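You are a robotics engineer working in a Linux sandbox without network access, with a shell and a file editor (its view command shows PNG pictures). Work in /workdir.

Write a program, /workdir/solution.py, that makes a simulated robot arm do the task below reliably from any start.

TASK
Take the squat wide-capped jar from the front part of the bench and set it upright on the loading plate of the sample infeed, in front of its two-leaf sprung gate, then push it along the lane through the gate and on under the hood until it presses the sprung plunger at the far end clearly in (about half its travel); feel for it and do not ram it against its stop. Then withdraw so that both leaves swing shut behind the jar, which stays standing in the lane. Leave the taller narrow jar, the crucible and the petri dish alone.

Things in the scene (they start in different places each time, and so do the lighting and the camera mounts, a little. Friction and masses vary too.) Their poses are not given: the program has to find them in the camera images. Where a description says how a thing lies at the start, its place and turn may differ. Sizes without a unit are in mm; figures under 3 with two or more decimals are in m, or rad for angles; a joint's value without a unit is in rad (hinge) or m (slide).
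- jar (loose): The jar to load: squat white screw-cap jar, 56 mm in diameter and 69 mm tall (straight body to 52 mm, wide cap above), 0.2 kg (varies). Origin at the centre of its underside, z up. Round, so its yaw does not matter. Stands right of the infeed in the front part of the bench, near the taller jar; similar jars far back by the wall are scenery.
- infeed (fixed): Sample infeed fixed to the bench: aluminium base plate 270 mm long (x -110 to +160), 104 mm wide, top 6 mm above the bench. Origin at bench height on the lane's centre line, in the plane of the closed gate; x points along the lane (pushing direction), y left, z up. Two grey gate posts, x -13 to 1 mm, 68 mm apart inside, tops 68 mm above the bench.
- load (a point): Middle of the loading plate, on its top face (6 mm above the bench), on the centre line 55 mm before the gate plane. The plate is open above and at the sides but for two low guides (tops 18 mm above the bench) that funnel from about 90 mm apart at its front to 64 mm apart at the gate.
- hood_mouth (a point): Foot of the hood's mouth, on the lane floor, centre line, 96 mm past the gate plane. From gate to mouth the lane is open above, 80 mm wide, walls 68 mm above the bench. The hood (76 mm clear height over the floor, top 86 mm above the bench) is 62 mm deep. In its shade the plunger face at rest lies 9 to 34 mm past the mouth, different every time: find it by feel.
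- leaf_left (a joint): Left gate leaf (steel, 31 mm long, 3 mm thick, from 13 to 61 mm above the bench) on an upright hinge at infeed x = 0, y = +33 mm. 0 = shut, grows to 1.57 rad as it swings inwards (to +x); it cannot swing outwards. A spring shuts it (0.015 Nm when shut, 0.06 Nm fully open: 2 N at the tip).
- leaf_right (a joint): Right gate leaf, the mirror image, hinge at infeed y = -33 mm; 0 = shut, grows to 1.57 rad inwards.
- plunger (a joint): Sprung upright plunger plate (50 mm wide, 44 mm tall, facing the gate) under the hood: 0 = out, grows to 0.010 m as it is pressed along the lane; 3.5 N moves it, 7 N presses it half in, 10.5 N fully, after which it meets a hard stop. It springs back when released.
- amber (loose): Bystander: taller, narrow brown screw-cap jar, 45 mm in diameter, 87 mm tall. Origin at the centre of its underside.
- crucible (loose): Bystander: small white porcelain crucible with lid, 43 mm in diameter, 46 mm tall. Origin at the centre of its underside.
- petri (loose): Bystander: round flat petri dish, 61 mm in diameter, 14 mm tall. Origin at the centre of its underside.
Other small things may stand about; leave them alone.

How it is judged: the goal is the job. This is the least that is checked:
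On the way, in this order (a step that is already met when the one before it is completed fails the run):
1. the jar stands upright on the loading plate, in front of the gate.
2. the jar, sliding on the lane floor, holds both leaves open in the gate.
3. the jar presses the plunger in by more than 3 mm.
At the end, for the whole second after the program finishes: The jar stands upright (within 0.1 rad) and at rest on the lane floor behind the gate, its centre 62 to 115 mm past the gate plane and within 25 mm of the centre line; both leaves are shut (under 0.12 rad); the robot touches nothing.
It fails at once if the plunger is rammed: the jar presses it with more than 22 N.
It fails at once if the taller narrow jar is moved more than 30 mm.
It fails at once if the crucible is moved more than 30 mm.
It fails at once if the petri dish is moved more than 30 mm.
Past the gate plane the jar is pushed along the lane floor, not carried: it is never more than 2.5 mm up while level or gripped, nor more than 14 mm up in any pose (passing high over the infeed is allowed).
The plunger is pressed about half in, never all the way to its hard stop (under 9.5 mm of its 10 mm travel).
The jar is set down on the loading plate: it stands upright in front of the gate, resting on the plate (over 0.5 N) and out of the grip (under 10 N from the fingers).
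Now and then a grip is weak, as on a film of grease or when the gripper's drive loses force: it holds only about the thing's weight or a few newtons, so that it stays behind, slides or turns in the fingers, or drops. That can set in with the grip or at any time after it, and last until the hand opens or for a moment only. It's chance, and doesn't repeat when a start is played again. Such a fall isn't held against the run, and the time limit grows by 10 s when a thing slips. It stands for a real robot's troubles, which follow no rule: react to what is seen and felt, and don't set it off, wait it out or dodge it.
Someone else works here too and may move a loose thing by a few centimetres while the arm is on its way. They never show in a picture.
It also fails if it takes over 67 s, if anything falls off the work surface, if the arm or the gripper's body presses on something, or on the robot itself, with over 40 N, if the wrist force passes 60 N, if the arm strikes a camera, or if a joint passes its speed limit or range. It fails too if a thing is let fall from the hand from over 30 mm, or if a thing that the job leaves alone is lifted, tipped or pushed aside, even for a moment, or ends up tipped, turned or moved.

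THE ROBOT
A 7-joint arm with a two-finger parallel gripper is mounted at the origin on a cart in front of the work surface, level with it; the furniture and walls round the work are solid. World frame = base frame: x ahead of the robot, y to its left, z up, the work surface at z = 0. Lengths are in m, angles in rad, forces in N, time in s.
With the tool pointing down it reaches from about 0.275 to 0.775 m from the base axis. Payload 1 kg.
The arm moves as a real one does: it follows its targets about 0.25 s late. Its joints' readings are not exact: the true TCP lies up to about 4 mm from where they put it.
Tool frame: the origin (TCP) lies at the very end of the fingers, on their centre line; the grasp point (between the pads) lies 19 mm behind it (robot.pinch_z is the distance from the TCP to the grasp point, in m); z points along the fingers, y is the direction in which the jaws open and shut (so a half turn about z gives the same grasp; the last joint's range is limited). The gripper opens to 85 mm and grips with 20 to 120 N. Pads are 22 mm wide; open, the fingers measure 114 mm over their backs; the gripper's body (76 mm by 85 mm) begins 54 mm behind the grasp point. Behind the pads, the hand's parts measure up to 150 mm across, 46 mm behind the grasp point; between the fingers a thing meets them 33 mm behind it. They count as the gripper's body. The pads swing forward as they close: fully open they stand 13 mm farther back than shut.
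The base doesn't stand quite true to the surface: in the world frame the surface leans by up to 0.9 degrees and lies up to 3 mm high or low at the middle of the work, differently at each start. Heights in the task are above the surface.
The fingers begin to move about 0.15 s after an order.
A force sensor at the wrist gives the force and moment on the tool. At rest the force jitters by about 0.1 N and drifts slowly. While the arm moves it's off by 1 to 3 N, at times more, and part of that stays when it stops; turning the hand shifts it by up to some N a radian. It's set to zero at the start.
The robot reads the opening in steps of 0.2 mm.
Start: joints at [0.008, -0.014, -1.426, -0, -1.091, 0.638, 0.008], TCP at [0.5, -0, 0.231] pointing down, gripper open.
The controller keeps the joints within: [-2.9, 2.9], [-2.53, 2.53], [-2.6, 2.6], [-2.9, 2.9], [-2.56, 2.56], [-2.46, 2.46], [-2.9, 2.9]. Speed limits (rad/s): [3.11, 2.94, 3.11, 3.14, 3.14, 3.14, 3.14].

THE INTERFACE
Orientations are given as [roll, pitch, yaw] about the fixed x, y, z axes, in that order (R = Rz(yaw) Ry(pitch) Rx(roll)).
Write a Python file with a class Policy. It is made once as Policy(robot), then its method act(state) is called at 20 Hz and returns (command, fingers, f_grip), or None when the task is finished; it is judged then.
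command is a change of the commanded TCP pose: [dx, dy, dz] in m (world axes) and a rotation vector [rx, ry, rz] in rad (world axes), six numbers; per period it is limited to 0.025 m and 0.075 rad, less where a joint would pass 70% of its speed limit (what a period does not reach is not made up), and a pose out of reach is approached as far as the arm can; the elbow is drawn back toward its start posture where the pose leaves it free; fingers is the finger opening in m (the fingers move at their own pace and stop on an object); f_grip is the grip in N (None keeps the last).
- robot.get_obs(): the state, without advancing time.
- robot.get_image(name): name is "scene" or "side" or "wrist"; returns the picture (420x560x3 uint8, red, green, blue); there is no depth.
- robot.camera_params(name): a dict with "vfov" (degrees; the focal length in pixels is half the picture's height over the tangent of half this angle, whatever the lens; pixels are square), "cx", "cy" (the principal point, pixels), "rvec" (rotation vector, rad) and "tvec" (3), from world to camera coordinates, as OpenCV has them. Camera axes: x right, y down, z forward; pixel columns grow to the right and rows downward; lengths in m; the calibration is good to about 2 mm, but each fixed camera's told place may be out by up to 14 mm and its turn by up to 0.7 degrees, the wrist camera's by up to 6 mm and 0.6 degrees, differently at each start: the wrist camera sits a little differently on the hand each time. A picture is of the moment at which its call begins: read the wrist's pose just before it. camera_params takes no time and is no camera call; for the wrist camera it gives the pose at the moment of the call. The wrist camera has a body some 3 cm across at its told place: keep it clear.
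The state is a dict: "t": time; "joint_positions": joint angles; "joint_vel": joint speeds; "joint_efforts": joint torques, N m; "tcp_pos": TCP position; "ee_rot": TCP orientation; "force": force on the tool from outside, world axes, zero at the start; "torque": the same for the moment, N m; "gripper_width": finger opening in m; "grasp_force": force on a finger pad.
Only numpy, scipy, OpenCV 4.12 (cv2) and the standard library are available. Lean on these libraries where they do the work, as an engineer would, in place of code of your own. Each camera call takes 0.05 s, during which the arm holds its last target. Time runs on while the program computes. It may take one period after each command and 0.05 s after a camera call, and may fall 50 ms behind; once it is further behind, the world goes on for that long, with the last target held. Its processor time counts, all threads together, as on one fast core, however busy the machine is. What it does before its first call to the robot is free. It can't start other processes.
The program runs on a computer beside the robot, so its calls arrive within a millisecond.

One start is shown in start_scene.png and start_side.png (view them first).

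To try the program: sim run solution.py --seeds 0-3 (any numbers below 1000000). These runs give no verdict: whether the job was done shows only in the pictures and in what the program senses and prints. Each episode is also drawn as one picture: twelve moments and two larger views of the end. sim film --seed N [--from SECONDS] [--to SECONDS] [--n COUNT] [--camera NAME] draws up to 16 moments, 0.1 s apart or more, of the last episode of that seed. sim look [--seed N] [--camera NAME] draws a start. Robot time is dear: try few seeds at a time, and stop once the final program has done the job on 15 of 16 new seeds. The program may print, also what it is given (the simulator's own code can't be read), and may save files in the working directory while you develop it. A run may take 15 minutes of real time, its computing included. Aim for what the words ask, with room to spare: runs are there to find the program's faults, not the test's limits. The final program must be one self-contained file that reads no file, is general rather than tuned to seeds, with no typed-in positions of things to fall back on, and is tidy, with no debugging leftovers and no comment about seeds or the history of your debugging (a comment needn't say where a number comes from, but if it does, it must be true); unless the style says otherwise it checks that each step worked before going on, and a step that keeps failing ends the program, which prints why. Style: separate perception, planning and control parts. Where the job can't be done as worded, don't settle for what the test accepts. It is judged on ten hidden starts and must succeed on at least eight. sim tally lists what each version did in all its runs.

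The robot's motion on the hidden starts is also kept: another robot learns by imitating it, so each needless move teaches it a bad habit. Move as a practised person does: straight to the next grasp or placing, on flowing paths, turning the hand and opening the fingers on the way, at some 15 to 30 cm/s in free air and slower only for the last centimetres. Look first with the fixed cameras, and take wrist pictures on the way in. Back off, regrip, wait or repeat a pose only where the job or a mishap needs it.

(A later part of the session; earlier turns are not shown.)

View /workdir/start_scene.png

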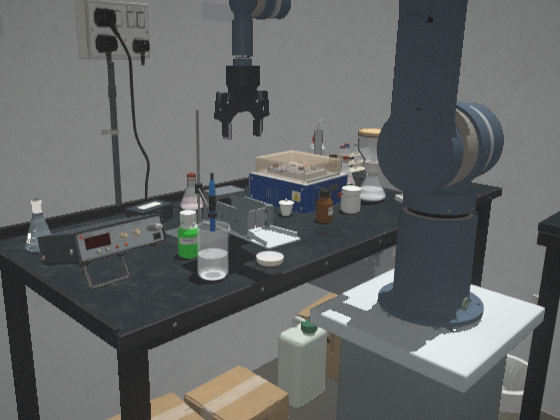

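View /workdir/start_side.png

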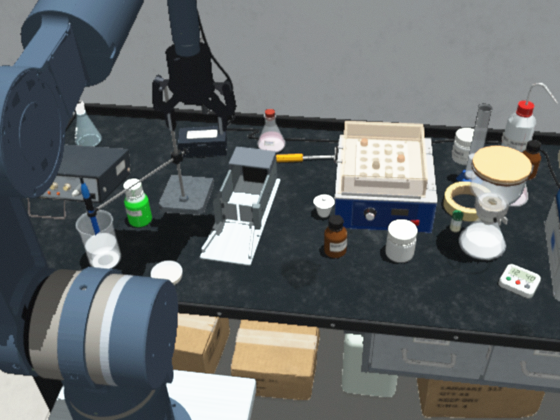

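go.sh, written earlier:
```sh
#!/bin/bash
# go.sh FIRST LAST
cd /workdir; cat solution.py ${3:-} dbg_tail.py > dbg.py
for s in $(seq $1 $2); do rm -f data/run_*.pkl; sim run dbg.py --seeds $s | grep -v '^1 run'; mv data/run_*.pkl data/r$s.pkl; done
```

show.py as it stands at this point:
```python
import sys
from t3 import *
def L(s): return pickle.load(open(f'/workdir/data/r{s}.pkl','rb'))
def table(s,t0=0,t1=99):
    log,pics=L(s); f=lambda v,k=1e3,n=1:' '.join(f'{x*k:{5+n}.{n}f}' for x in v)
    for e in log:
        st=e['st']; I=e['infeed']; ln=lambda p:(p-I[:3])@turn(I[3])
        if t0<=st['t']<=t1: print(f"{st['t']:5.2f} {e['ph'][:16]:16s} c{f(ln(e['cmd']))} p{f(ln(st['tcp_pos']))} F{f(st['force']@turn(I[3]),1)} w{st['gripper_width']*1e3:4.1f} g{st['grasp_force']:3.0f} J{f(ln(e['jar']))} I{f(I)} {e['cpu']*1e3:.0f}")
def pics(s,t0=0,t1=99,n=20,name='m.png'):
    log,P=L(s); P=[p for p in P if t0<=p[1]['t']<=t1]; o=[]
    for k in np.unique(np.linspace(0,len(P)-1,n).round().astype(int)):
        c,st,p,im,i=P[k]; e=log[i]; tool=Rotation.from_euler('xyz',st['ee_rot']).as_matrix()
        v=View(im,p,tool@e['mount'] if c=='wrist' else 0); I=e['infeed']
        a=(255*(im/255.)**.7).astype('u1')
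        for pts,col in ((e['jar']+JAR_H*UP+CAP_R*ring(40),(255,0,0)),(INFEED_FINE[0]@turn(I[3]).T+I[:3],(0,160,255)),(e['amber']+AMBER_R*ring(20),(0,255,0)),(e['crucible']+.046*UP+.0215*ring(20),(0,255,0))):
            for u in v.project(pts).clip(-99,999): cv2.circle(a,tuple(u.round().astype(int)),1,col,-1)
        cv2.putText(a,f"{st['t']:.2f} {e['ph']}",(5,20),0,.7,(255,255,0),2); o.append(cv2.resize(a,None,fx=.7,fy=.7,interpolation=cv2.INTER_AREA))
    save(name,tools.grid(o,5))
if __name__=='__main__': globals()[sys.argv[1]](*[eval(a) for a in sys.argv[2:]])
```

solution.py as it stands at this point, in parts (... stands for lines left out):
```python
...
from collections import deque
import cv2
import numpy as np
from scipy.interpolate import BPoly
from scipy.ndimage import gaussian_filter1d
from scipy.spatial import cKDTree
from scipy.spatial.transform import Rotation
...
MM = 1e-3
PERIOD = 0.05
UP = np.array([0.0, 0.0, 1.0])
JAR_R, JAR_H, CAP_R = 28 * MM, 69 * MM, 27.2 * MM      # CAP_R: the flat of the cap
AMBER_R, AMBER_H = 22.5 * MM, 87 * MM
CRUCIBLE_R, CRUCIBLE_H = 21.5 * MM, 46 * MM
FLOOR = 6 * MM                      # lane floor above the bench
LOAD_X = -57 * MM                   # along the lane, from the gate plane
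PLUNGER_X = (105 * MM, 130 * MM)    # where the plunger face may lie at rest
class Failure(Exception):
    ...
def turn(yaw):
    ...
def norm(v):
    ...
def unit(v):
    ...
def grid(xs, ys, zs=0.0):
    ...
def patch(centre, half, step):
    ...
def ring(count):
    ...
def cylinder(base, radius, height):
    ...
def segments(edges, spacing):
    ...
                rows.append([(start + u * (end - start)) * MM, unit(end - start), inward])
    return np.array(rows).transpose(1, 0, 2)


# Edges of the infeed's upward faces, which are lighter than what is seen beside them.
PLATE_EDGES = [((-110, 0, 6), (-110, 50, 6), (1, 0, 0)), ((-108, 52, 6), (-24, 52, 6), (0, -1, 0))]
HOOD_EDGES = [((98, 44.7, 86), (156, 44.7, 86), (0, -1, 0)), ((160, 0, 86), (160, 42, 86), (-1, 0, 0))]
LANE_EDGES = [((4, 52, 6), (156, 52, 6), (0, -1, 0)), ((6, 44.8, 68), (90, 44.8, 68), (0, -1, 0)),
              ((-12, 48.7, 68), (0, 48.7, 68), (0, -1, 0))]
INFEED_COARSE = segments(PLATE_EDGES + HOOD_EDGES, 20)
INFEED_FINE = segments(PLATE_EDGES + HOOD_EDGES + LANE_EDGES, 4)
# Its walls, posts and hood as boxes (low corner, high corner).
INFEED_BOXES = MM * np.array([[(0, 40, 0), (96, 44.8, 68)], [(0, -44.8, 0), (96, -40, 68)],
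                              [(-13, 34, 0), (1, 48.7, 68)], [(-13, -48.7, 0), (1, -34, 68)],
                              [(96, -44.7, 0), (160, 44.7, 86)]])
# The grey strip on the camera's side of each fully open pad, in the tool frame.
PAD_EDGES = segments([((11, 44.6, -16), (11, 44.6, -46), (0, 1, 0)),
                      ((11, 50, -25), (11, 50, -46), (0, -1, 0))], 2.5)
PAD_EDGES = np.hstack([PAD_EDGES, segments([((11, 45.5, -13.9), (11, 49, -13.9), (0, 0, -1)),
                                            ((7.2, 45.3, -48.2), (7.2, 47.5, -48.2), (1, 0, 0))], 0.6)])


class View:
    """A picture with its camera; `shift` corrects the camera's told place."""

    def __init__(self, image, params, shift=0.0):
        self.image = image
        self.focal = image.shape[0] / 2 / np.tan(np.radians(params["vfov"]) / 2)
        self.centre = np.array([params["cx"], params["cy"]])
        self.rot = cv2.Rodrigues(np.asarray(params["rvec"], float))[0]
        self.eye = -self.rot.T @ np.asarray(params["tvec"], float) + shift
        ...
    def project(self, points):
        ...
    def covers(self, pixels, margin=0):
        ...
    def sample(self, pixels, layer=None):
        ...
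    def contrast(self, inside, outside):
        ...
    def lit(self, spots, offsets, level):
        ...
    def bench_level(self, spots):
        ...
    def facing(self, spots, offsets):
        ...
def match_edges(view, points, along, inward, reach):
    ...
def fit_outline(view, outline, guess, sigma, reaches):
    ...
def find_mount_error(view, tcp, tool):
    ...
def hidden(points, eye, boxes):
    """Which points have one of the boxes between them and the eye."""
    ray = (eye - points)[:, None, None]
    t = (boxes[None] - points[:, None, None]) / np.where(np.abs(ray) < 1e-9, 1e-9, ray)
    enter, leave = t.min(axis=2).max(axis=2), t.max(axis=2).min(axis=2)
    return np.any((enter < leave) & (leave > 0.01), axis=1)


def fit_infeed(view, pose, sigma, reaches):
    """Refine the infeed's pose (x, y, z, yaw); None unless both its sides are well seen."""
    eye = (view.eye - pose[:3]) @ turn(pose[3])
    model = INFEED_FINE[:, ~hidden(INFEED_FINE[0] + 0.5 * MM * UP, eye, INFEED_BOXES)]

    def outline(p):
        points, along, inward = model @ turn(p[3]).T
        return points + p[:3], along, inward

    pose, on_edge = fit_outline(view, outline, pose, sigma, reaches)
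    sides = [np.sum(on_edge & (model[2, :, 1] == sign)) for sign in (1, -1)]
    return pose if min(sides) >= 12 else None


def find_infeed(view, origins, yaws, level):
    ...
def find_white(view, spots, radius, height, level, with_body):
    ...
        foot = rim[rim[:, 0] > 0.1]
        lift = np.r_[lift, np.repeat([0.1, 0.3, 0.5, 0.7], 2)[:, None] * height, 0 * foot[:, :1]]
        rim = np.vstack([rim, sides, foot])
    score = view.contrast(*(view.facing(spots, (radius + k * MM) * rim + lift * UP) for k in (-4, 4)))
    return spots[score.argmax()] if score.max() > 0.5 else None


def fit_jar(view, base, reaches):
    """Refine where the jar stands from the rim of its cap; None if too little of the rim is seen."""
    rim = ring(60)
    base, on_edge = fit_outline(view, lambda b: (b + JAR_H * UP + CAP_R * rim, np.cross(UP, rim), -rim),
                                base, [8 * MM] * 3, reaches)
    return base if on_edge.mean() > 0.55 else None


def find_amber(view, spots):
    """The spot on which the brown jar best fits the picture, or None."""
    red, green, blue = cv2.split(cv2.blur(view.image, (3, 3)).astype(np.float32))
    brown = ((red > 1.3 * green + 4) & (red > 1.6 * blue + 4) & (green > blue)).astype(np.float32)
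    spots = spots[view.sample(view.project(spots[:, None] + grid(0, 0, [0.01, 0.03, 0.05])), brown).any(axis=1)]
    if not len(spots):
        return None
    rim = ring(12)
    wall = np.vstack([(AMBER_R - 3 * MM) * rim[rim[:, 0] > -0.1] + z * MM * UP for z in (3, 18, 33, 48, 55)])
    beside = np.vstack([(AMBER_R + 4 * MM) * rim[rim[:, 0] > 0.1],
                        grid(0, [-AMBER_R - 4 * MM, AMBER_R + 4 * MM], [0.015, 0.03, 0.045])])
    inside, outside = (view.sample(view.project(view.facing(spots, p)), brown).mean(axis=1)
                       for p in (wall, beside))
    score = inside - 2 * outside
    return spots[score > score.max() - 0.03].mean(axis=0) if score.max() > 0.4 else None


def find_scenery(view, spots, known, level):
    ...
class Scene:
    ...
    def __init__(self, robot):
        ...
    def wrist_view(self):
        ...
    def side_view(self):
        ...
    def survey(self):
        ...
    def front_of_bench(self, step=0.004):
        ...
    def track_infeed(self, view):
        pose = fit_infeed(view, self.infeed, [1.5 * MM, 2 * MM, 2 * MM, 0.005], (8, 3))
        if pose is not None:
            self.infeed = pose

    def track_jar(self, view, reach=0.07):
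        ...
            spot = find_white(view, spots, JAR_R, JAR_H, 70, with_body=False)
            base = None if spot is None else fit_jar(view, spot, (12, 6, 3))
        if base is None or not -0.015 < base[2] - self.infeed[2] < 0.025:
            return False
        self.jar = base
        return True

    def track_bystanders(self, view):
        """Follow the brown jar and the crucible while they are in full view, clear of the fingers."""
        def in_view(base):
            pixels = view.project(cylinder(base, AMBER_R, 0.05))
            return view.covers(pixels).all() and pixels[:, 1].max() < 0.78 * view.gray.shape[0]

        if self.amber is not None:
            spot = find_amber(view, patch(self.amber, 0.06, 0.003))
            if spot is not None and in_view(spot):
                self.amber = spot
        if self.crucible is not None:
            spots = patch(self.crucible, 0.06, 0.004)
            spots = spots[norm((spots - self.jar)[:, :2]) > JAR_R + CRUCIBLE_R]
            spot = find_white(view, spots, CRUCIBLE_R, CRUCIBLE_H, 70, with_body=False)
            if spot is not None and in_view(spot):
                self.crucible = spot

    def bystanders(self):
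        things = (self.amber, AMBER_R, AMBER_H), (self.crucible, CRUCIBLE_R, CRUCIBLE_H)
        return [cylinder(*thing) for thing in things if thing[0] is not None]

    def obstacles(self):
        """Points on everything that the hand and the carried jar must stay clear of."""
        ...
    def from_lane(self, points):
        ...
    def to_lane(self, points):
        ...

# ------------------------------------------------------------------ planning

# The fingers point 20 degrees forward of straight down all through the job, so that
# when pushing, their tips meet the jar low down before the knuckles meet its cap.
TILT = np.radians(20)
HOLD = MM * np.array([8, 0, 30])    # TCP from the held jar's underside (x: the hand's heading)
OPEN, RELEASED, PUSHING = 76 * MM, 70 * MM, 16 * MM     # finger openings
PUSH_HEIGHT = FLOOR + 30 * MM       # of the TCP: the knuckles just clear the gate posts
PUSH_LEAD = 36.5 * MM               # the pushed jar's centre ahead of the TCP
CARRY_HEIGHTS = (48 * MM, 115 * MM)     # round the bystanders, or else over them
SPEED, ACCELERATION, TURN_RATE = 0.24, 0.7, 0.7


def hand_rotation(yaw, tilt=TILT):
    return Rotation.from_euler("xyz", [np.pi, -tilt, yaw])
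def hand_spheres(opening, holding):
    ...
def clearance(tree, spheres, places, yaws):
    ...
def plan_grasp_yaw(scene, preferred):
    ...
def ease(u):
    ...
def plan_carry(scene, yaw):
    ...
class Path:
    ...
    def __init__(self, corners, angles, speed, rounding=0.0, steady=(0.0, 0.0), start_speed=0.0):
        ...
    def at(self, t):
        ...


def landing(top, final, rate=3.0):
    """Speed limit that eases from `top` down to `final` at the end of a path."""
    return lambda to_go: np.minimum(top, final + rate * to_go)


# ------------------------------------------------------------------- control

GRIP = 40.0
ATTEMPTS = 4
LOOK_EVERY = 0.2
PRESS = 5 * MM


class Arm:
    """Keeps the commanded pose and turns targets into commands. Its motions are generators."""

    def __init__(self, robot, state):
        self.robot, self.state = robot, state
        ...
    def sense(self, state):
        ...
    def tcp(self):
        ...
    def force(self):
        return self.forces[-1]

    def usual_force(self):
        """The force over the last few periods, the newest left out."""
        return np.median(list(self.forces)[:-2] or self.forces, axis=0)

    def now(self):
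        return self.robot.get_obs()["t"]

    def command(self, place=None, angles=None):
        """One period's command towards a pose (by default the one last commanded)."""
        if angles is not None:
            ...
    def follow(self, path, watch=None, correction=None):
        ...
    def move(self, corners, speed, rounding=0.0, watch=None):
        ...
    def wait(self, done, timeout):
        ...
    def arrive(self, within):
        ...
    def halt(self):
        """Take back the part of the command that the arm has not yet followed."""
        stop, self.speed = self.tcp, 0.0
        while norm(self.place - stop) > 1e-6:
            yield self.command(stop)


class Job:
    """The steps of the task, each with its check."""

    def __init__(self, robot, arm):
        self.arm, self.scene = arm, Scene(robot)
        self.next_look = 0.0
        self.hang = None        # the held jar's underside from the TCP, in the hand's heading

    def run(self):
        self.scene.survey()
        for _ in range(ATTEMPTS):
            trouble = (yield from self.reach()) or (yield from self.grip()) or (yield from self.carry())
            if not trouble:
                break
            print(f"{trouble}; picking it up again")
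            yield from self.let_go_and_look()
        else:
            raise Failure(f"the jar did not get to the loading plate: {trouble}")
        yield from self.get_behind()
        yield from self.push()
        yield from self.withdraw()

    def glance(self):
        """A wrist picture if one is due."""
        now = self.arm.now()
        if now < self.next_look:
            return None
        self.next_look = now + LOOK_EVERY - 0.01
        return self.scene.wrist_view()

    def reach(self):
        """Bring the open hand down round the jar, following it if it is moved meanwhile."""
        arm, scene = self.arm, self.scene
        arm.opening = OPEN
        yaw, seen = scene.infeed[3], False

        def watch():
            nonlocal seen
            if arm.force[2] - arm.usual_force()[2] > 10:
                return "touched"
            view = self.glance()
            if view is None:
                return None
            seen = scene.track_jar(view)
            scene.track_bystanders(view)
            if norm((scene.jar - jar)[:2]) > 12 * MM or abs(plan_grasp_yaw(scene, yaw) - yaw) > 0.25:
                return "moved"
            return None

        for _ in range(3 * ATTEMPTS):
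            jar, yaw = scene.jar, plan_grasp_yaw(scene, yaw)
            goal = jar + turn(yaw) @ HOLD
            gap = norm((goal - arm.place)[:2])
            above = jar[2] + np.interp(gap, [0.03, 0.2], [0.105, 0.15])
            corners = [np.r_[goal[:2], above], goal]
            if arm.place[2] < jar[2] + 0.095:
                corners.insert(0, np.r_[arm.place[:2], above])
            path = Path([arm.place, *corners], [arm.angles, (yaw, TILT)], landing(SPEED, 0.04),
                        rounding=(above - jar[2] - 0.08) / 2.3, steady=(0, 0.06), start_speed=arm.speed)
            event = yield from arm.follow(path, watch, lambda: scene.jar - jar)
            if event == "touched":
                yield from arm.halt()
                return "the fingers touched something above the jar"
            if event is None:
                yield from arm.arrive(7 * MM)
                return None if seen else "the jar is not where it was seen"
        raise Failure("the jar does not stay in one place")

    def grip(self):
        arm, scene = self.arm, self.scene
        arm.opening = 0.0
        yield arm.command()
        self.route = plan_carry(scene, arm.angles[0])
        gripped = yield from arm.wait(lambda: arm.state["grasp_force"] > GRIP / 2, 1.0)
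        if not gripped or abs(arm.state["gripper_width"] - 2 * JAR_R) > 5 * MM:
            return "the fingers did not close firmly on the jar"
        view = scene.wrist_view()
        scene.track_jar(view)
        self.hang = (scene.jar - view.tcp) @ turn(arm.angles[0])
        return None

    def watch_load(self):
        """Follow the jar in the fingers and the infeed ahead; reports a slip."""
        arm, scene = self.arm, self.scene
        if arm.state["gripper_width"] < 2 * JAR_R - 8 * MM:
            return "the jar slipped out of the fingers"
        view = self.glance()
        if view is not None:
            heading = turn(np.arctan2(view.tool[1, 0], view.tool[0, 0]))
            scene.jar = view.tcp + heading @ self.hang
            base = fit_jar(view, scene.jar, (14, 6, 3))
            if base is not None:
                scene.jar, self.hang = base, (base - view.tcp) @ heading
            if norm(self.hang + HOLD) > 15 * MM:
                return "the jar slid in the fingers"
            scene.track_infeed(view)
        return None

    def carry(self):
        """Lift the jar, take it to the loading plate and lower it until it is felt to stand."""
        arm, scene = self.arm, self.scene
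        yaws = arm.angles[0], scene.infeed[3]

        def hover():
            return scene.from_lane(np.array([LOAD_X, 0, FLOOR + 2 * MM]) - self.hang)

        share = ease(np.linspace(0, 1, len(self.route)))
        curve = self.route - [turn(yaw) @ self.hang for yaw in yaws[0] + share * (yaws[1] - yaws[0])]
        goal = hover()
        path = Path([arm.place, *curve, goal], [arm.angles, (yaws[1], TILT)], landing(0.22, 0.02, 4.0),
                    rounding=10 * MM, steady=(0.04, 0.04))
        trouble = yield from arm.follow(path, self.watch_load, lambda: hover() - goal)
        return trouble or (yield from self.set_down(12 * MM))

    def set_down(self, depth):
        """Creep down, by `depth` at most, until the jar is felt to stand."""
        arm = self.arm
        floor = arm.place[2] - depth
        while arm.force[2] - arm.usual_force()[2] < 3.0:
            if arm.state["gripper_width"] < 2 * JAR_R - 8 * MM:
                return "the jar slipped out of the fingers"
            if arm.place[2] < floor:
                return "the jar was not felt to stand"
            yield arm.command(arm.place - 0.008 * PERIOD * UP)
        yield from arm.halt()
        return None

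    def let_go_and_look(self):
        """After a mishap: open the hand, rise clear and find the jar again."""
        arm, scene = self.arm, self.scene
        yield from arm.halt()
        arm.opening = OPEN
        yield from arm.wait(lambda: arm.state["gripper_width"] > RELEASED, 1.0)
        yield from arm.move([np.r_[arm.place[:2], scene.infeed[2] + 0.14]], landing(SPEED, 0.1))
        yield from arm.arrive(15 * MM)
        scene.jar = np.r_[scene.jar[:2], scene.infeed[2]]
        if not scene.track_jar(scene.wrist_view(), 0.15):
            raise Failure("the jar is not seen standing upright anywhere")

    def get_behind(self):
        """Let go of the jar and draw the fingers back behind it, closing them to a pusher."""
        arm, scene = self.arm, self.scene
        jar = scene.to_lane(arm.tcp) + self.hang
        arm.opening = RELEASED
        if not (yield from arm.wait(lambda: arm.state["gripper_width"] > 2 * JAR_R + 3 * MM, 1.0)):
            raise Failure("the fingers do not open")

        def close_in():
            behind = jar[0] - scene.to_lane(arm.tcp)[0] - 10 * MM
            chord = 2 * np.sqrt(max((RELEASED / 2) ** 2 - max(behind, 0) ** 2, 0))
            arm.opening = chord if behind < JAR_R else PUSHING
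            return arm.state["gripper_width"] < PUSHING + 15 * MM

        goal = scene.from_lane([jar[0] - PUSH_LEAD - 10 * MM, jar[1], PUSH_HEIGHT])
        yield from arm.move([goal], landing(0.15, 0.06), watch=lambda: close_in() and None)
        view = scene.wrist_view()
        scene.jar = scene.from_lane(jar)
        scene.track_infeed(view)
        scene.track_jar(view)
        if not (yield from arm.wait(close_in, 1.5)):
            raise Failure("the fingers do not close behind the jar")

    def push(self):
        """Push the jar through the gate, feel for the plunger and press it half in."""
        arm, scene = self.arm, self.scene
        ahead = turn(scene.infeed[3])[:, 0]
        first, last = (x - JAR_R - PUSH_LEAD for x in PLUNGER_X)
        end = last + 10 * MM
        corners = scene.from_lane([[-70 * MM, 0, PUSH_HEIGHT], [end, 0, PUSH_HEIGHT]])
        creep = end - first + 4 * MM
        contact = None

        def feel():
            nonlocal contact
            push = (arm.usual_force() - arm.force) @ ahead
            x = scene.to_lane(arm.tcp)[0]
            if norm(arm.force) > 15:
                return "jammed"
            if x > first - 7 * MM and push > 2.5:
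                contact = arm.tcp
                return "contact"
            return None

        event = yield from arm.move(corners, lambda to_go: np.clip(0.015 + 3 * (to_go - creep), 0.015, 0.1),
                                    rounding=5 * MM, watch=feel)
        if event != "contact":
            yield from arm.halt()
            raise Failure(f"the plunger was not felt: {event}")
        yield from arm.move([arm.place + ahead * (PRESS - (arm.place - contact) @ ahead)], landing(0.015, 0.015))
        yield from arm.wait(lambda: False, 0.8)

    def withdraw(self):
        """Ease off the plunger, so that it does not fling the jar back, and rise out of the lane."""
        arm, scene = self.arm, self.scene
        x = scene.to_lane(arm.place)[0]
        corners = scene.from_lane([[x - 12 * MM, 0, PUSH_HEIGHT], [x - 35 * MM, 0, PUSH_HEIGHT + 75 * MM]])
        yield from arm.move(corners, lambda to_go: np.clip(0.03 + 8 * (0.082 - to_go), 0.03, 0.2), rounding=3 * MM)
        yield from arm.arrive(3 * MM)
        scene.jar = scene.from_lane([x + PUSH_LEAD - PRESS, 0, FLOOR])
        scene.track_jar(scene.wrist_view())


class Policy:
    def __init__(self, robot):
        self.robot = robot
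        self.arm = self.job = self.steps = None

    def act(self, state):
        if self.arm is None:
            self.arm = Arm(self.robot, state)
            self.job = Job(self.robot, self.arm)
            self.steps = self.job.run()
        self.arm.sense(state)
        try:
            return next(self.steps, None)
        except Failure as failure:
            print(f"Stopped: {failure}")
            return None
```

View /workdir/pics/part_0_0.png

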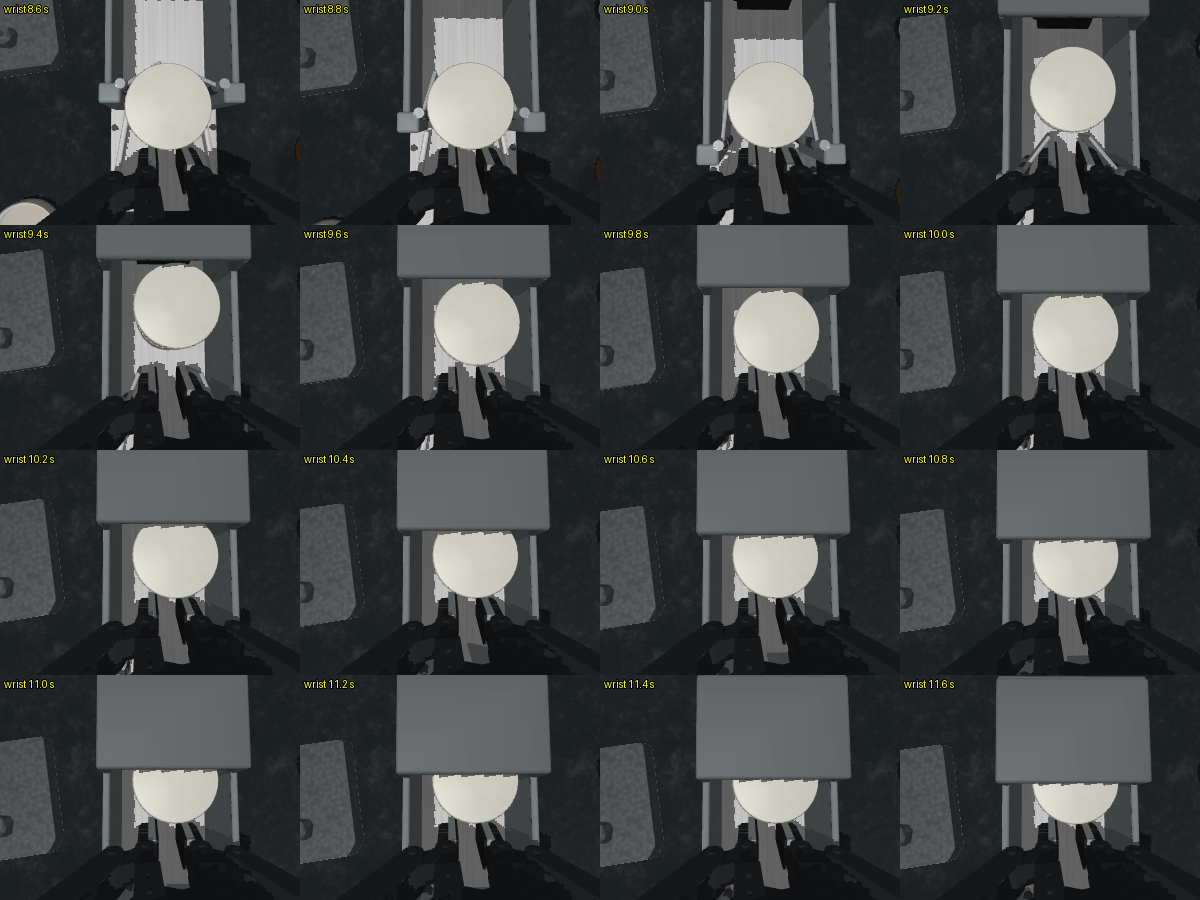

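```bash
cd /workdir; python3 - <<'E'
s=open('solution.py').read()
def rep(a,b):
    global s
    assert s.count(a)==1,(s.count(a),a); s=s.replace(a,b)
rep('''INFEED_FINE = segments(PLATE_EDGES + HOOD_EDGES + LANE_EDGES, 4)
''','''INFEED_FINE = np.hstack([segments(PLATE_EDGES + HOOD_EDGES + LANE_EDGES, 4), segments(POST_EDGES, 1.5)])
''')
rep('''LANE_EDGES = [((4, 52, 6), (156, 52, 6), (0, -1, 0)), ((6, 44.8, 68), (90, 44.8, 68), (0, -1, 0)),
              ((-12, 48.7, 68), (0, 48.7, 68), (0, -1, 0))]
''','''LANE_EDGES = [((4, 52, 6), (156, 52, 6), (0, -1, 0)), ((6, 44.8, 68), (90, 44.8, 68), (0, -1, 0))]
POST_EDGES = [((-11, 48.7, 68), (-1, 48.7, 68), (0, -1, 0)), ((-12.7, 36, 68), (-12.7, 47, 68), (1, 0, 0))]
''')
rep('''def fit_infeed(view, pose, sigma, reaches):
    """Refine the infeed's pose (x, y, z, yaw); None unless both its sides are well seen."""
    eye = (view.eye - pose[:3]) @ turn(pose[3])
    model = INFEED_FINE[:, ~hidden(INFEED_FINE[0] + 0.5 * MM * UP, eye, INFEED_BOXES)]
''','''def fit_infeed(view, pose, sigma, reaches, last_row=np.inf):
    """Refine the infeed's pose (x, y, z, yaw); None unless both its sides are well seen."""
    eye = (view.eye - pose[:3]) @ turn(pose[3])
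    pixels = view.project(INFEED_FINE[0] @ turn(pose[3]).T + pose[:3])
    model = INFEED_FINE[:, view.covers(pixels) & (pixels[:, 1] < last_row)
                        & ~hidden(INFEED_FINE[0] + 0.5 * MM * UP, eye, INFEED_BOXES)]
    if model.shape[1] < 30:
        return None
''')
rep('''        pose = fit_infeed(view, self.infeed, [1.5 * MM, 2 * MM, 2 * MM, 0.005], (8, 3))
''','''        pose = fit_infeed(view, self.infeed, [0.5 * MM, 2 * MM, 2 * MM, 0.005], (8, 3), HAND_ROW)
''')
rep('''

class View:''','''HAND_ROW = 235      # lower down in the wrist picture, the fingers and the held jar get in the way


class View:''')
rep('''def fit_jar(view, base, reaches):
    """Refine where the jar stands from the rim of its cap; None if too little of the rim is seen."""''',
'''def fit_jar(view, base, reaches, sigma=(8 * MM,) * 3, share=0.55):
    """Refine the jar's place from the rim of its cap; None if less than `share` of the rim is seen."""''')
rep('''                                base, [8 * MM] * 3, reaches)
    return base if on_edge.mean() > 0.55 else None''','''                                base, sigma, reaches)
    return base if on_edge.mean() > share else None''')
rep('''    def bystanders(self):''','''    def recheck_amber(self):
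        """See with the side camera whether the brown jar has been moved since the hand passed it."""
        if self.amber is not None:
            spot = find_amber(self.side_view(), patch(self.amber, 0.06, 0.004))
            if spot is not None and norm(spot - self.amber) > 20 * MM:
                self.amber = spot

    def jar_is_loaded(self):
        x, y, z = self.to_lane(self.jar)
        return -85 * MM < x < -30 * MM and abs(y) < 9 * MM and abs(z - FLOOR) < 5 * MM

    def bystanders(self):''')
rep("76 * MM, 70 * MM, 16 * MM ","76 * MM, 70 * MM, 20 * MM ")
rep("PUSH_LEAD = 36.5 * MM ","PUSH_LEAD = 35.5 * MM ")
s=s[:s.index('class Job:')]+'''class Job:
    """The steps of the task. Those that can be tried again return their trouble, if any."""

    def __init__(self, robot, arm):
        self.arm, self.scene = arm, Scene(robot)
        self.next_look = 0.0
        self.hang = None        # the held jar's underside from the TCP, in the hand's heading
        self.route = None

    def run(self):
        self.scene.survey()
        self.next_look = self.arm.now() + 2 * LOOK_EVERY
        for _ in range(ATTEMPTS):
            trouble = (yield from self.reach()) or (yield from self.grip()) or (yield from self.carry())
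            if trouble:
                print(f"Mishap: {trouble}")
                yield from self.recover()
            else:
                yield from self.let_go(RELEASED)
            if self.scene.jar_is_loaded() and (yield from self.get_behind()):
                break
        else:
            raise Failure(f"the jar did not get onto the loading plate in {ATTEMPTS} tries")
        yield from self.press((yield from self.push()))
        yield from self.withdraw()

    def glance(self):
        """A wrist picture if one is due."""
        now = self.arm.now()
        if now < self.next_look:
            return None
        self.next_look = now + LOOK_EVERY - 0.01
        return self.scene.wrist_view()

    def reach(self):
        """Bring the open hand down round the jar, following it if it is moved meanwhile."""
        arm, scene = self.arm, self.scene
        arm.opening = OPEN
        yaw = scene.infeed[3] if self.hang is None else arm.angles[0]
        seen = True

        def watch():
            nonlocal seen
            if arm.jolt()[2] > 8:
                return "touched"
            view = self.glance()
            if view is None:
                return None
            seen = scene.track_jar(view)
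            scene.track_bystanders(view)
            scene.track_infeed(view)
            if not seen and norm(view.tcp - goal) < 0.12:
                return "lost"
            if norm((scene.jar - jar)[:2]) > 14 * MM:
                return "moved"
            if view.tcp[2] > jar[2] + 0.15 and abs(plan_grasp_yaw(scene, yaw) - yaw) > 0.25:
                return "moved"
            return None

        for _ in range(3 * ATTEMPTS):
            jar, yaw = scene.jar, plan_grasp_yaw(scene, yaw)
            goal = jar + turn(yaw) @ HOLD
            path = plan_reach(arm.place, arm.angles, arm.speed, goal, yaw)
            event = yield from arm.follow(path, watch, lambda: scene.jar - jar)
            if event is None:
                yield from arm.arrive(9 * MM)
                return None
            if event != "moved" or arm.place[2] < jar[2] + 0.12:
                yield from arm.halt()
            if event == "touched":
                return "the fingers touched something on the way down"
            if event == "lost":
                return "the jar is not where it was seen"
        raise Failure("the jar does not stay in one place")

    def grip(self):
        """Close on the jar, plan its way meanwhile, and see how it sits in the fingers."""
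        arm, scene = self.arm, self.scene
        arm.opening = 0.0
        yield arm.command()
        scene.recheck_amber()
        self.route = plan_carry(scene, arm.angles[0])
        yield from arm.wait(lambda: arm.state["grasp_force"] > GRIP / 2, 0.6)
        view = scene.wrist_view()
        scene.track_jar(view)
        self.hang = (scene.jar - view.tcp) @ turn(arm.angles[0])
        self.next_look = arm.now() + 2 * LOOK_EVERY
        return None if arm.holding else "the fingers did not close on the jar"

    def watch_load(self):
        """Follow the jar in the fingers and the infeed ahead; reports a slip."""
        arm, scene = self.arm, self.scene
        if not arm.holding:
            return "the jar slipped out of the fingers"
        if norm(arm.force) > 25:
            return "the jar or the hand ran into something"
        view = self.glance()
        if view is None:
            return None
        heading = turn(np.arctan2(view.tool[1, 0], view.tool[0, 0]))
        scene.jar = view.tcp + heading @ self.hang
        base = fit_jar(view, scene.jar, (8, 4, 3))
        if base is None:
            base = find_slid_jar(view, scene.jar)
        if base is not None:
            scene.jar, self.hang = base, (base - view.tcp) @ heading
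        scene.track_infeed(view)
        x, y, _ = scene.to_lane(arm.place)
        over_plate = x > -140 * MM and abs(y) < 90 * MM
        if norm(self.hang + HOLD) > 15 * MM and (not over_plate or scene.to_lane(scene.jar)[2] < 4 * MM):
            return "the jar slid in the fingers"
        return None

    def carry(self):
        """Lift the jar, take it to the loading plate and lower it until it is felt to stand."""
        arm, scene = self.arm, self.scene
        yaws = arm.angles[0], scene.infeed[3]

        def landing_place():
            return scene.from_lane(np.array([LOAD_X, 0, FLOOR]) - self.hang)

        def watch():
            if norm(arm.tcp - landing_place()) < 12 * MM and arm.jolt()[2] > 3:
                return "down"
            return self.watch_load() if norm(arm.place - landing_place()) > 3 * MM else None

        share = ease(np.linspace(0, 1, len(self.route)))
        curve = self.route - [turn(yaw) @ self.hang for yaw in yaws[0] + share * (yaws[1] - yaws[0])]
        goal = landing_place()
        path = Path([arm.place, *curve, goal], [arm.angles, (yaws[1], TILT)], landing(0.22, 0.02, 4.0),
                    rounding=10 * MM, steady=(0.04, 0.04))
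        event = yield from arm.follow(path, watch, lambda: landing_place() - goal)
        if event is None:
            event = yield from arm.move([arm.place - 8 * MM * UP], landing(0.01, 0.01),
                                        watch=lambda: arm.jolt()[2] > 3 and "down")
        if event != "down":
            return event or "the jar was not felt to stand"
        yield from arm.halt()
        scene.jar = arm.tcp + turn(arm.angles[0]) @ self.hang
        return None

    def let_go(self, opening):
        self.arm.opening = opening
        if not (yield from self.arm.wait(lambda: self.arm.state["gripper_width"] > 2 * JAR_R + 2 * MM, 1.5)):
            raise Failure("the fingers do not open")

    def recover(self):
        """After a mishap: put the jar down if it is still held, let go, and find it again."""
        arm, scene = self.arm, self.scene
        bench = scene.infeed[2]
        if arm.holding and scene.jar[2] > bench + FLOOR:
            yield from arm.arrive(10 * MM)
            yield from arm.move([np.r_[arm.place[:2], bench + HOLD[2]]], landing(0.04, 0.02),
                                watch=lambda: arm.jolt()[2] > 3 or not arm.holding)
            yield from arm.halt()
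        yield from self.let_go(OPEN)
        scene.jar = np.r_[scene.jar[:2], bench]
        if scene.track_jar(scene.wrist_view(), 0.1):
            return
        yield from arm.move([np.r_[arm.place[:2], bench + 0.17]], landing(SPEED, 0.1))
        yield from arm.arrive(15 * MM)
        if not scene.track_jar(scene.wrist_view(), 0.16) and not scene.find_jar_again():
            raise Failure("the jar is not seen standing upright anywhere")

    def get_behind(self):
        """Draw the fingers back behind the jar, closing them to a pusher; True if it stands well."""
        arm, scene = self.arm, self.scene
        x, y, _ = scene.to_lane(scene.jar)

        def close_in():
            behind = x - scene.to_lane(arm.tcp)[0] - 4 * MM
            chord = 2 * np.sqrt(max((RELEASED / 2) ** 2 - max(behind, 0) ** 2, 0))
            arm.opening = chord if behind < JAR_R else PUSHING

        goal = scene.from_lane([x - PUSH_LEAD - 10 * MM, y, PUSH_HEIGHT])
        path = Path([arm.place, np.r_[goal[:2], arm.place[2]], goal], [arm.angles, (scene.infeed[3], TILT)],
                    landing(0.15, 0.06), rounding=4 * MM)
        yield from arm.follow(path, close_in)
        view = scene.wrist_view()
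        scene.track_infeed(view)
        scene.track_jar(view)
        if not (yield from arm.wait(lambda: close_in() or arm.state["gripper_width"] < 55 * MM, 1.5)):
            raise Failure("the fingers do not close behind the jar")
        return scene.jar_is_loaded()

    def push(self):
        """Push the jar through the gate and creep on; returns where the TCP was when the plunger was met."""
        arm, scene = self.arm, self.scene
        arm.opening = PUSHING
        ahead, rest = turn(scene.infeed[3])[:, 0], arm.usual_force()
        first, last = (x - JAR_R - PUSH_LEAD for x in PLUNGER_X)
        end = last + 10 * MM
        creep = end - first + 4 * MM
        contact = None

        def feel():
            nonlocal contact
            if norm(arm.force - rest) > 25:
                return "jammed"
            if scene.to_lane(arm.tcp)[0] < first - 5 * MM:
                return None
            # The plunger's preload comes as a step, also upwards through the fingertips' friction.
            # Should the leaves, slipping off the fingers just then, mask it, its spring still tells.
            if arm.jolt() @ (UP - ahead) > 4:
                contact = arm.tcp
            elif (rest - arm.force) @ ahead > 7:
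                contact = arm.tcp - 3 * MM * ahead
            return contact is not None and "contact"

        corners = scene.from_lane([[-70 * MM, 0, PUSH_HEIGHT], [end, 0, PUSH_HEIGHT]])
        event = yield from arm.move(corners, lambda to_go: np.clip(CREEP + 3 * (to_go - creep), CREEP, 0.1),
                                    rounding=5 * MM, watch=feel)
        if event != "contact":
            yield from arm.halt()
            raise Failure("the jar jammed in the infeed" if event else "the plunger was not felt")
        return contact

    def press(self, contact):
        arm, scene = self.arm, self.scene
        ahead = turn(scene.infeed[3])[:, 0]
        yield from arm.move([arm.place + ahead * (PRESS + MM - (arm.place - contact) @ ahead)], landing(CREEP, CREEP))
        yield from arm.wait(lambda: (arm.tcp - contact) @ ahead > PRESS - 0.7 * MM, 0.8)

    def withdraw(self):
        """Ease off the plunger, so that it does not fling the jar back, and rise out of the lane."""
        arm, scene = self.arm, self.scene
        x, rise = scene.to_lane(arm.place)[0], 70 * MM
        corners = scene.from_lane([[x - 14 * MM, 0, PUSH_HEIGHT], [x - 26 * MM, 0, PUSH_HEIGHT + rise]])
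        yield from arm.move(corners, lambda to_go: np.clip(0.03 + 8 * (rise + 4 * MM - to_go), 0.03, 0.2),
                            rounding=3 * MM)
        yield from arm.arrive(10 * MM)
        expected = scene.from_lane([x + PUSH_LEAD - PRESS - MM, 0, FLOOR])
        base = fit_jar(scene.wrist_view(), expected, (10, 5, 3), [4 * MM, 4 * MM, 0.2 * MM], share=0.15)
        if base is None or scene.to_lane(base)[0] < 62 * MM:
            raise Failure("the jar is not seen standing behind the gate")
        scene.jar = base


'''+s[s.index('class Policy:'):]
rep('''    def now(self):''','''    def jolt(self):
        """How much the force has just changed."""
        return self.force - self.usual_force()

    @property
    def holding(self):
        return self.opening == 0 and abs(self.state["gripper_width"] - 2 * JAR_R) < 7 * MM

    def now(self):''')
rep("PRESS = 5 * MM\n","CREEP = 0.015\nPRESS = 5 * MM\n")
rep('''# ------------------------------------------------------------------- control''','''def plan_reach(place, angles, speed, goal, yaw):
    """From the hand's present pose, over whatever stands about, and straight down to the grasp."""
    gap = norm((goal - place)[:2])
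    clear = goal[2] + 0.065
    above = clear + np.interp(gap, [0.03, 0.2], [0.01, 0.055])
    corners = [place, np.r_[goal[:2], above], goal]
    if place[2] < clear and gap < 7 * MM and abs(yaw - angles[0]) < 0.15:
        del corners[1]
    elif place[2] < clear:
        corners.insert(1, np.r_[place[:2], above])
    return Path(corners, [angles, (yaw, TILT)], lambda to_go: np.interp(to_go, [0, 0.03, 0.09, 0.14], [0.05, 0.14, 0.16, SPEED]),
                rounding=(above - clear + 0.015) / 2.3, steady=(0, 0.06), start_speed=speed)


# ------------------------------------------------------------------- control''')
rep('''def find_amber(view, spots):''','''def find_slid_jar(view, base):
    """The jar's place if it has slid down or turned in the fingers, or None if it is not seen."""
    spots = base + grid(*[np.arange(-5, 6) * 4 * MM] * 2, np.arange(-10, 1) * 5 * MM)
    spot = find_white(view, spots, JAR_R, JAR_H, 70, with_body=False)
    return None if spot is None else fit_jar(view, spot, (10, 5, 3))


def find_amber(view, spots):''')
rep('''    def track_bystanders(self, view):''','''    def find_jar_again(self):
        """Look for the jar with the side camera; True if it is seen."""
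        side, front = self.side_view(), self.front_of_bench()
        spot = find_white(side, front, JAR_R, JAR_H, 1.5 * side.bench_level(front), with_body=True)
        if spot is not None:
            self.jar = spot
        return spot is not None

    def track_bystanders(self, view):''')
open('solution.py','w').write(s)
E
cat >> show.py <<'E'
E
python3 - <<'E'
s=open('/workdir/show.py').read()
s=s.replace("if __name__","""def summ(*seeds):
    W,H=900,260; o=[]
    for s in seeds:
        log,P=L(s); I=log[-1]['infeed']; ln=lambda p:(p-I[:3])@turn(I[3]); T=np.array([e['st']['t'] for e in log])
        ph=[e['ph'].split('/')[0] for e in log]; seq=[(p,T[i]) for i,p in enumerate(ph) if i==0 or ph[i-1]!=p]
        print('seed',s,' '.join(f'{p}@{t:.2f}' for p,t in seq))
        J=np.array([e['jar'] for e in log]); X=np.array([ln(e['st']['tcp_pos']) for e in log]); F=np.array([e['st']['force']@turn(I[3]) for e in log])
        for i in range(1,len(log)):
            if ph[i]=='reach' and norm(J[i]-J[i-1])>.012: print('   jar jump',T[i],(J[i]-J[i-1]).round(4),'tcp-jar',(log[i]['st']['tcp_pos']-J[i-1]).round(3))
        if 'grip' in ph:
            g=ph.index('grip'); print('   side err',((J[0]-J[g])*1e3).round(1),'amber',((log[0]['amber']-log[g+2]['amber'])*1e3).round(1)[:2],'infeed drift',((I-log[0]['infeed'])*1e3).round(1),'yaw',log[g]['ang'][0].round(2),'hang',None if log[-1]['hang'] is None else (log[-1]['hang']*1e3).round(1),'cpu',max(e['cpu'] for e in log[1:]).__round__(3))
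        if 'press' in ph:
            c=ph.index('press'); m=np.argmax(X[c:,0])+c; b=ph.index('get_behind'); p=ph.index('push')
            print(f'   down: dz {(X[b,2]+log[-1]["hang"][2]-.006)*1e3:.1f} Fz {F[b-3:b+5,2].max():.1f} placed {(ln(J[p])*1e3).round(1)} contact x {X[c,0]*1e3:.1f} depth {(X[m,0]-X[c,0])*1e3:.1f} F {F[m].round(1)} end jar {(ln(J[-1])*1e3).round(1)}')
            im=np.full((H,W,3),255,'u1'); px=lambda x,f:(int((x*1e3+100)*5),int(H-40-f*18))
            for f in range(0,13,2): cv2.line(im,px(-.1,f),px(.1,f),(220,)*3 if f else (0,0,0))
            for x in range(-100,80,10): cv2.line(im,px(x*1e-3,-2),px(x*1e-3,13),(220,)*3 if x else (0,0,0))
            for a,col in ((-F[:,0],(255,0,0)),(F[:,2],(0,0,255))): cv2.polylines(im,[np.array([px(X[i,0],a[i]) for i in range(p,m+1)])],False,col)
            cv2.circle(im,px(X[c,0],0),4,(0,160,0),-1); cv2.putText(im,str(s),(5,25),0,.8,(0,0,0),2); o.append(im)
    if o: save('m.png',tools.grid(o,2))
if __name__""")
open('/workdir/show.py','w').write(s)
E
./go.sh 1 6; python3 show.py summ 1 2 3 4 5 6
```

View /workdir/m.png

```text
seed 1: ran (14.25 s)
  peaks (forces smoothed over 0.04 s; joint_speed as a share of its limit): {'wrist_N': 10.26, 'joint_speed': 0.22}
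seed 1 drawn, picture: /workdir/pics/film_27_1.png
seed 2: ran (13.4 s)
  peaks (forces smoothed over 0.04 s; joint_speed as a share of its limit): {'wrist_N': 11.16, 'joint_speed': 0.21}; upsets: ['jar was moved 19 mm at 1.4 s']
seed 2 drawn, picture: /workdir/pics/film_28_2.png
seed 3: ran (14.05 s, 0.05 s of it while the program computed)
  peaks (forces smoothed over 0.04 s; joint_speed as a share of its limit): {'wrist_N': 9.56, 'joint_speed': 0.2}; upsets: ['jar was moved 25 mm at 1.7 s']
seed 3 drawn, picture: /workdir/pics/film_29_3.png
seed 4: ran (12.65 s)
  peaks (forces smoothed over 0.04 s; joint_speed as a share of its limit): {'wrist_N': 10.3, 'joint_speed': 0.23}
seed 4 drawn, picture: /workdir/pics/film_30_4.png
seed 5: ran (14.0 s)
  peaks (forces smoothed over 0.04 s; joint_speed as a share of its limit): {'wrist_N': 10.63, 'joint_speed': 0.19}
seed 5 drawn, picture: /workdir/pics/film_31_5.png
seed 6: ran (12.1 s)
  peaks (forces smoothed over 0.04 s; joint_speed as a share of its limit): {'wrist_N': 10.2, 'joint_speed': 0.22}
seed 6 drawn, picture: /workdir/pics/film_32_6.png
seed 1 reach@0.00 grip@3.30 carry@3.65 let_go@7.00 get_behind@7.20 push@8.00 press@11.30 withdraw@11.75 @12.90
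   side err [ 3.5  4.1 -0. ] amber [0.7 1.7] infeed drift [-0.  -1.2  0.1 -2.8] yaw 0.14 hang [ -8.9   0.2 -32.7] cpu 0.06
   down: dz 0.5 Fz 2.3 placed [-55.4  -1.2   5.1] contact x 56.1 depth 4.8 F [-8.2 -0.4  6.7] end jar [90.9 -0.2  6. ]
seed 2 reach@0.00 grip@2.65 carry@3.00 let_go@6.00 get_behind@6.20 push@7.00 press@10.40 withdraw@10.90 @12.05
   jar jump 1.5 [ 0.0171 -0.0084  0.0013] tcp-jar [0.016 0.071 0.172]
   side err [-15.6   7.1   4.6] amber [-0.  3.] infeed drift [-1.3 -0.  -0.3 -2. ] yaw -0.13 hang [ -9.  -0. -32.] cpu 0.063
   down: dz -1.0 Fz 9.2 placed [-54.9  -0.2   4.7] contact x 58.0 depth 4.7 F [-8.1 -0.2  7.6] end jar [93.  -2.6  6. ]
seed 3 reach@0.00 grip@3.50 carry@3.85 let_go@7.60 get_behind@7.80 push@8.60 press@11.15 withdraw@11.55 @12.70
   jar jump 2.35 [-0.0203  0.0176 -0.0064] tcp-jar [0.019 0.068 0.163]
   side err [ 19.4 -18.2   4.7] amber [ 8. -2.] infeed drift [-1.9 -1.6 -0.5  2.1] yaw 0.02 hang [ -8.7   0.2 -32.4] cpu 0.06
   down: dz -0.6 Fz 8.1 placed [-55.2  -1.8   3.6] contact x 44.9 depth 4.9 F [-8.1 -0.4  4.2] end jar [80.5  1.2  5.9]
seed 4 reach@0.00 grip@2.35 carry@2.70 let_go@5.30 get_behind@5.50 push@6.30 press@9.65 withdraw@10.15 @11.30
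   side err [ 6.5  1.2 -2.5] amber [0. 0.] infeed drift [ 0.6 -0.1  1.6  1.4] yaw -0.12 hang [ -9.5   0.2 -35.2] cpu 0.052
   down: dz -0.3 Fz 8.1 placed [-53.1   0.4   3.9] contact x 57.2 depth 4.8 F [-7.7  0.   6.5] end jar [93.   0.2  6. ]
seed 5 reach@0.00 grip@2.75 carry@3.10 let_go@5.90 get_behind@6.10 push@6.90 press@11.00 withdraw@11.50 @12.65
   side err [4.5 0.1 3.5] amber [3.7 0.7] infeed drift [-1.2 -1.1  0.1 -4.6] yaw -0.24 hang [ -9.2  -0.1 -32.3] cpu 0.061
   down: dz -0.6 Fz 7.2 placed [-55.1  -2.    4.7] contact x 68.2 depth 4.6 F [-8.1 -0.2  6.6] end jar [100.9  -0.9   6. ]
seed 6 reach@0.00 grip@2.45 carry@2.80 let_go@5.35 get_behind@5.55 push@6.35 press@9.15 withdraw@9.60 @10.75
   side err [ 2.5  1.  -1.4] amber [0. 0.] infeed drift [ 1.3 -1.   1.3 -3.5] yaw -0.11 hang [ -9.    0.1 -32.9] cpu 0.057
   down: dz 0.2 Fz 7.2 placed [-55.1  -0.5   5.2] contact x 49.0 depth 4.9 F [-7.8  1.3  6.7] end jar [84.3 -1.4  5.9]
```

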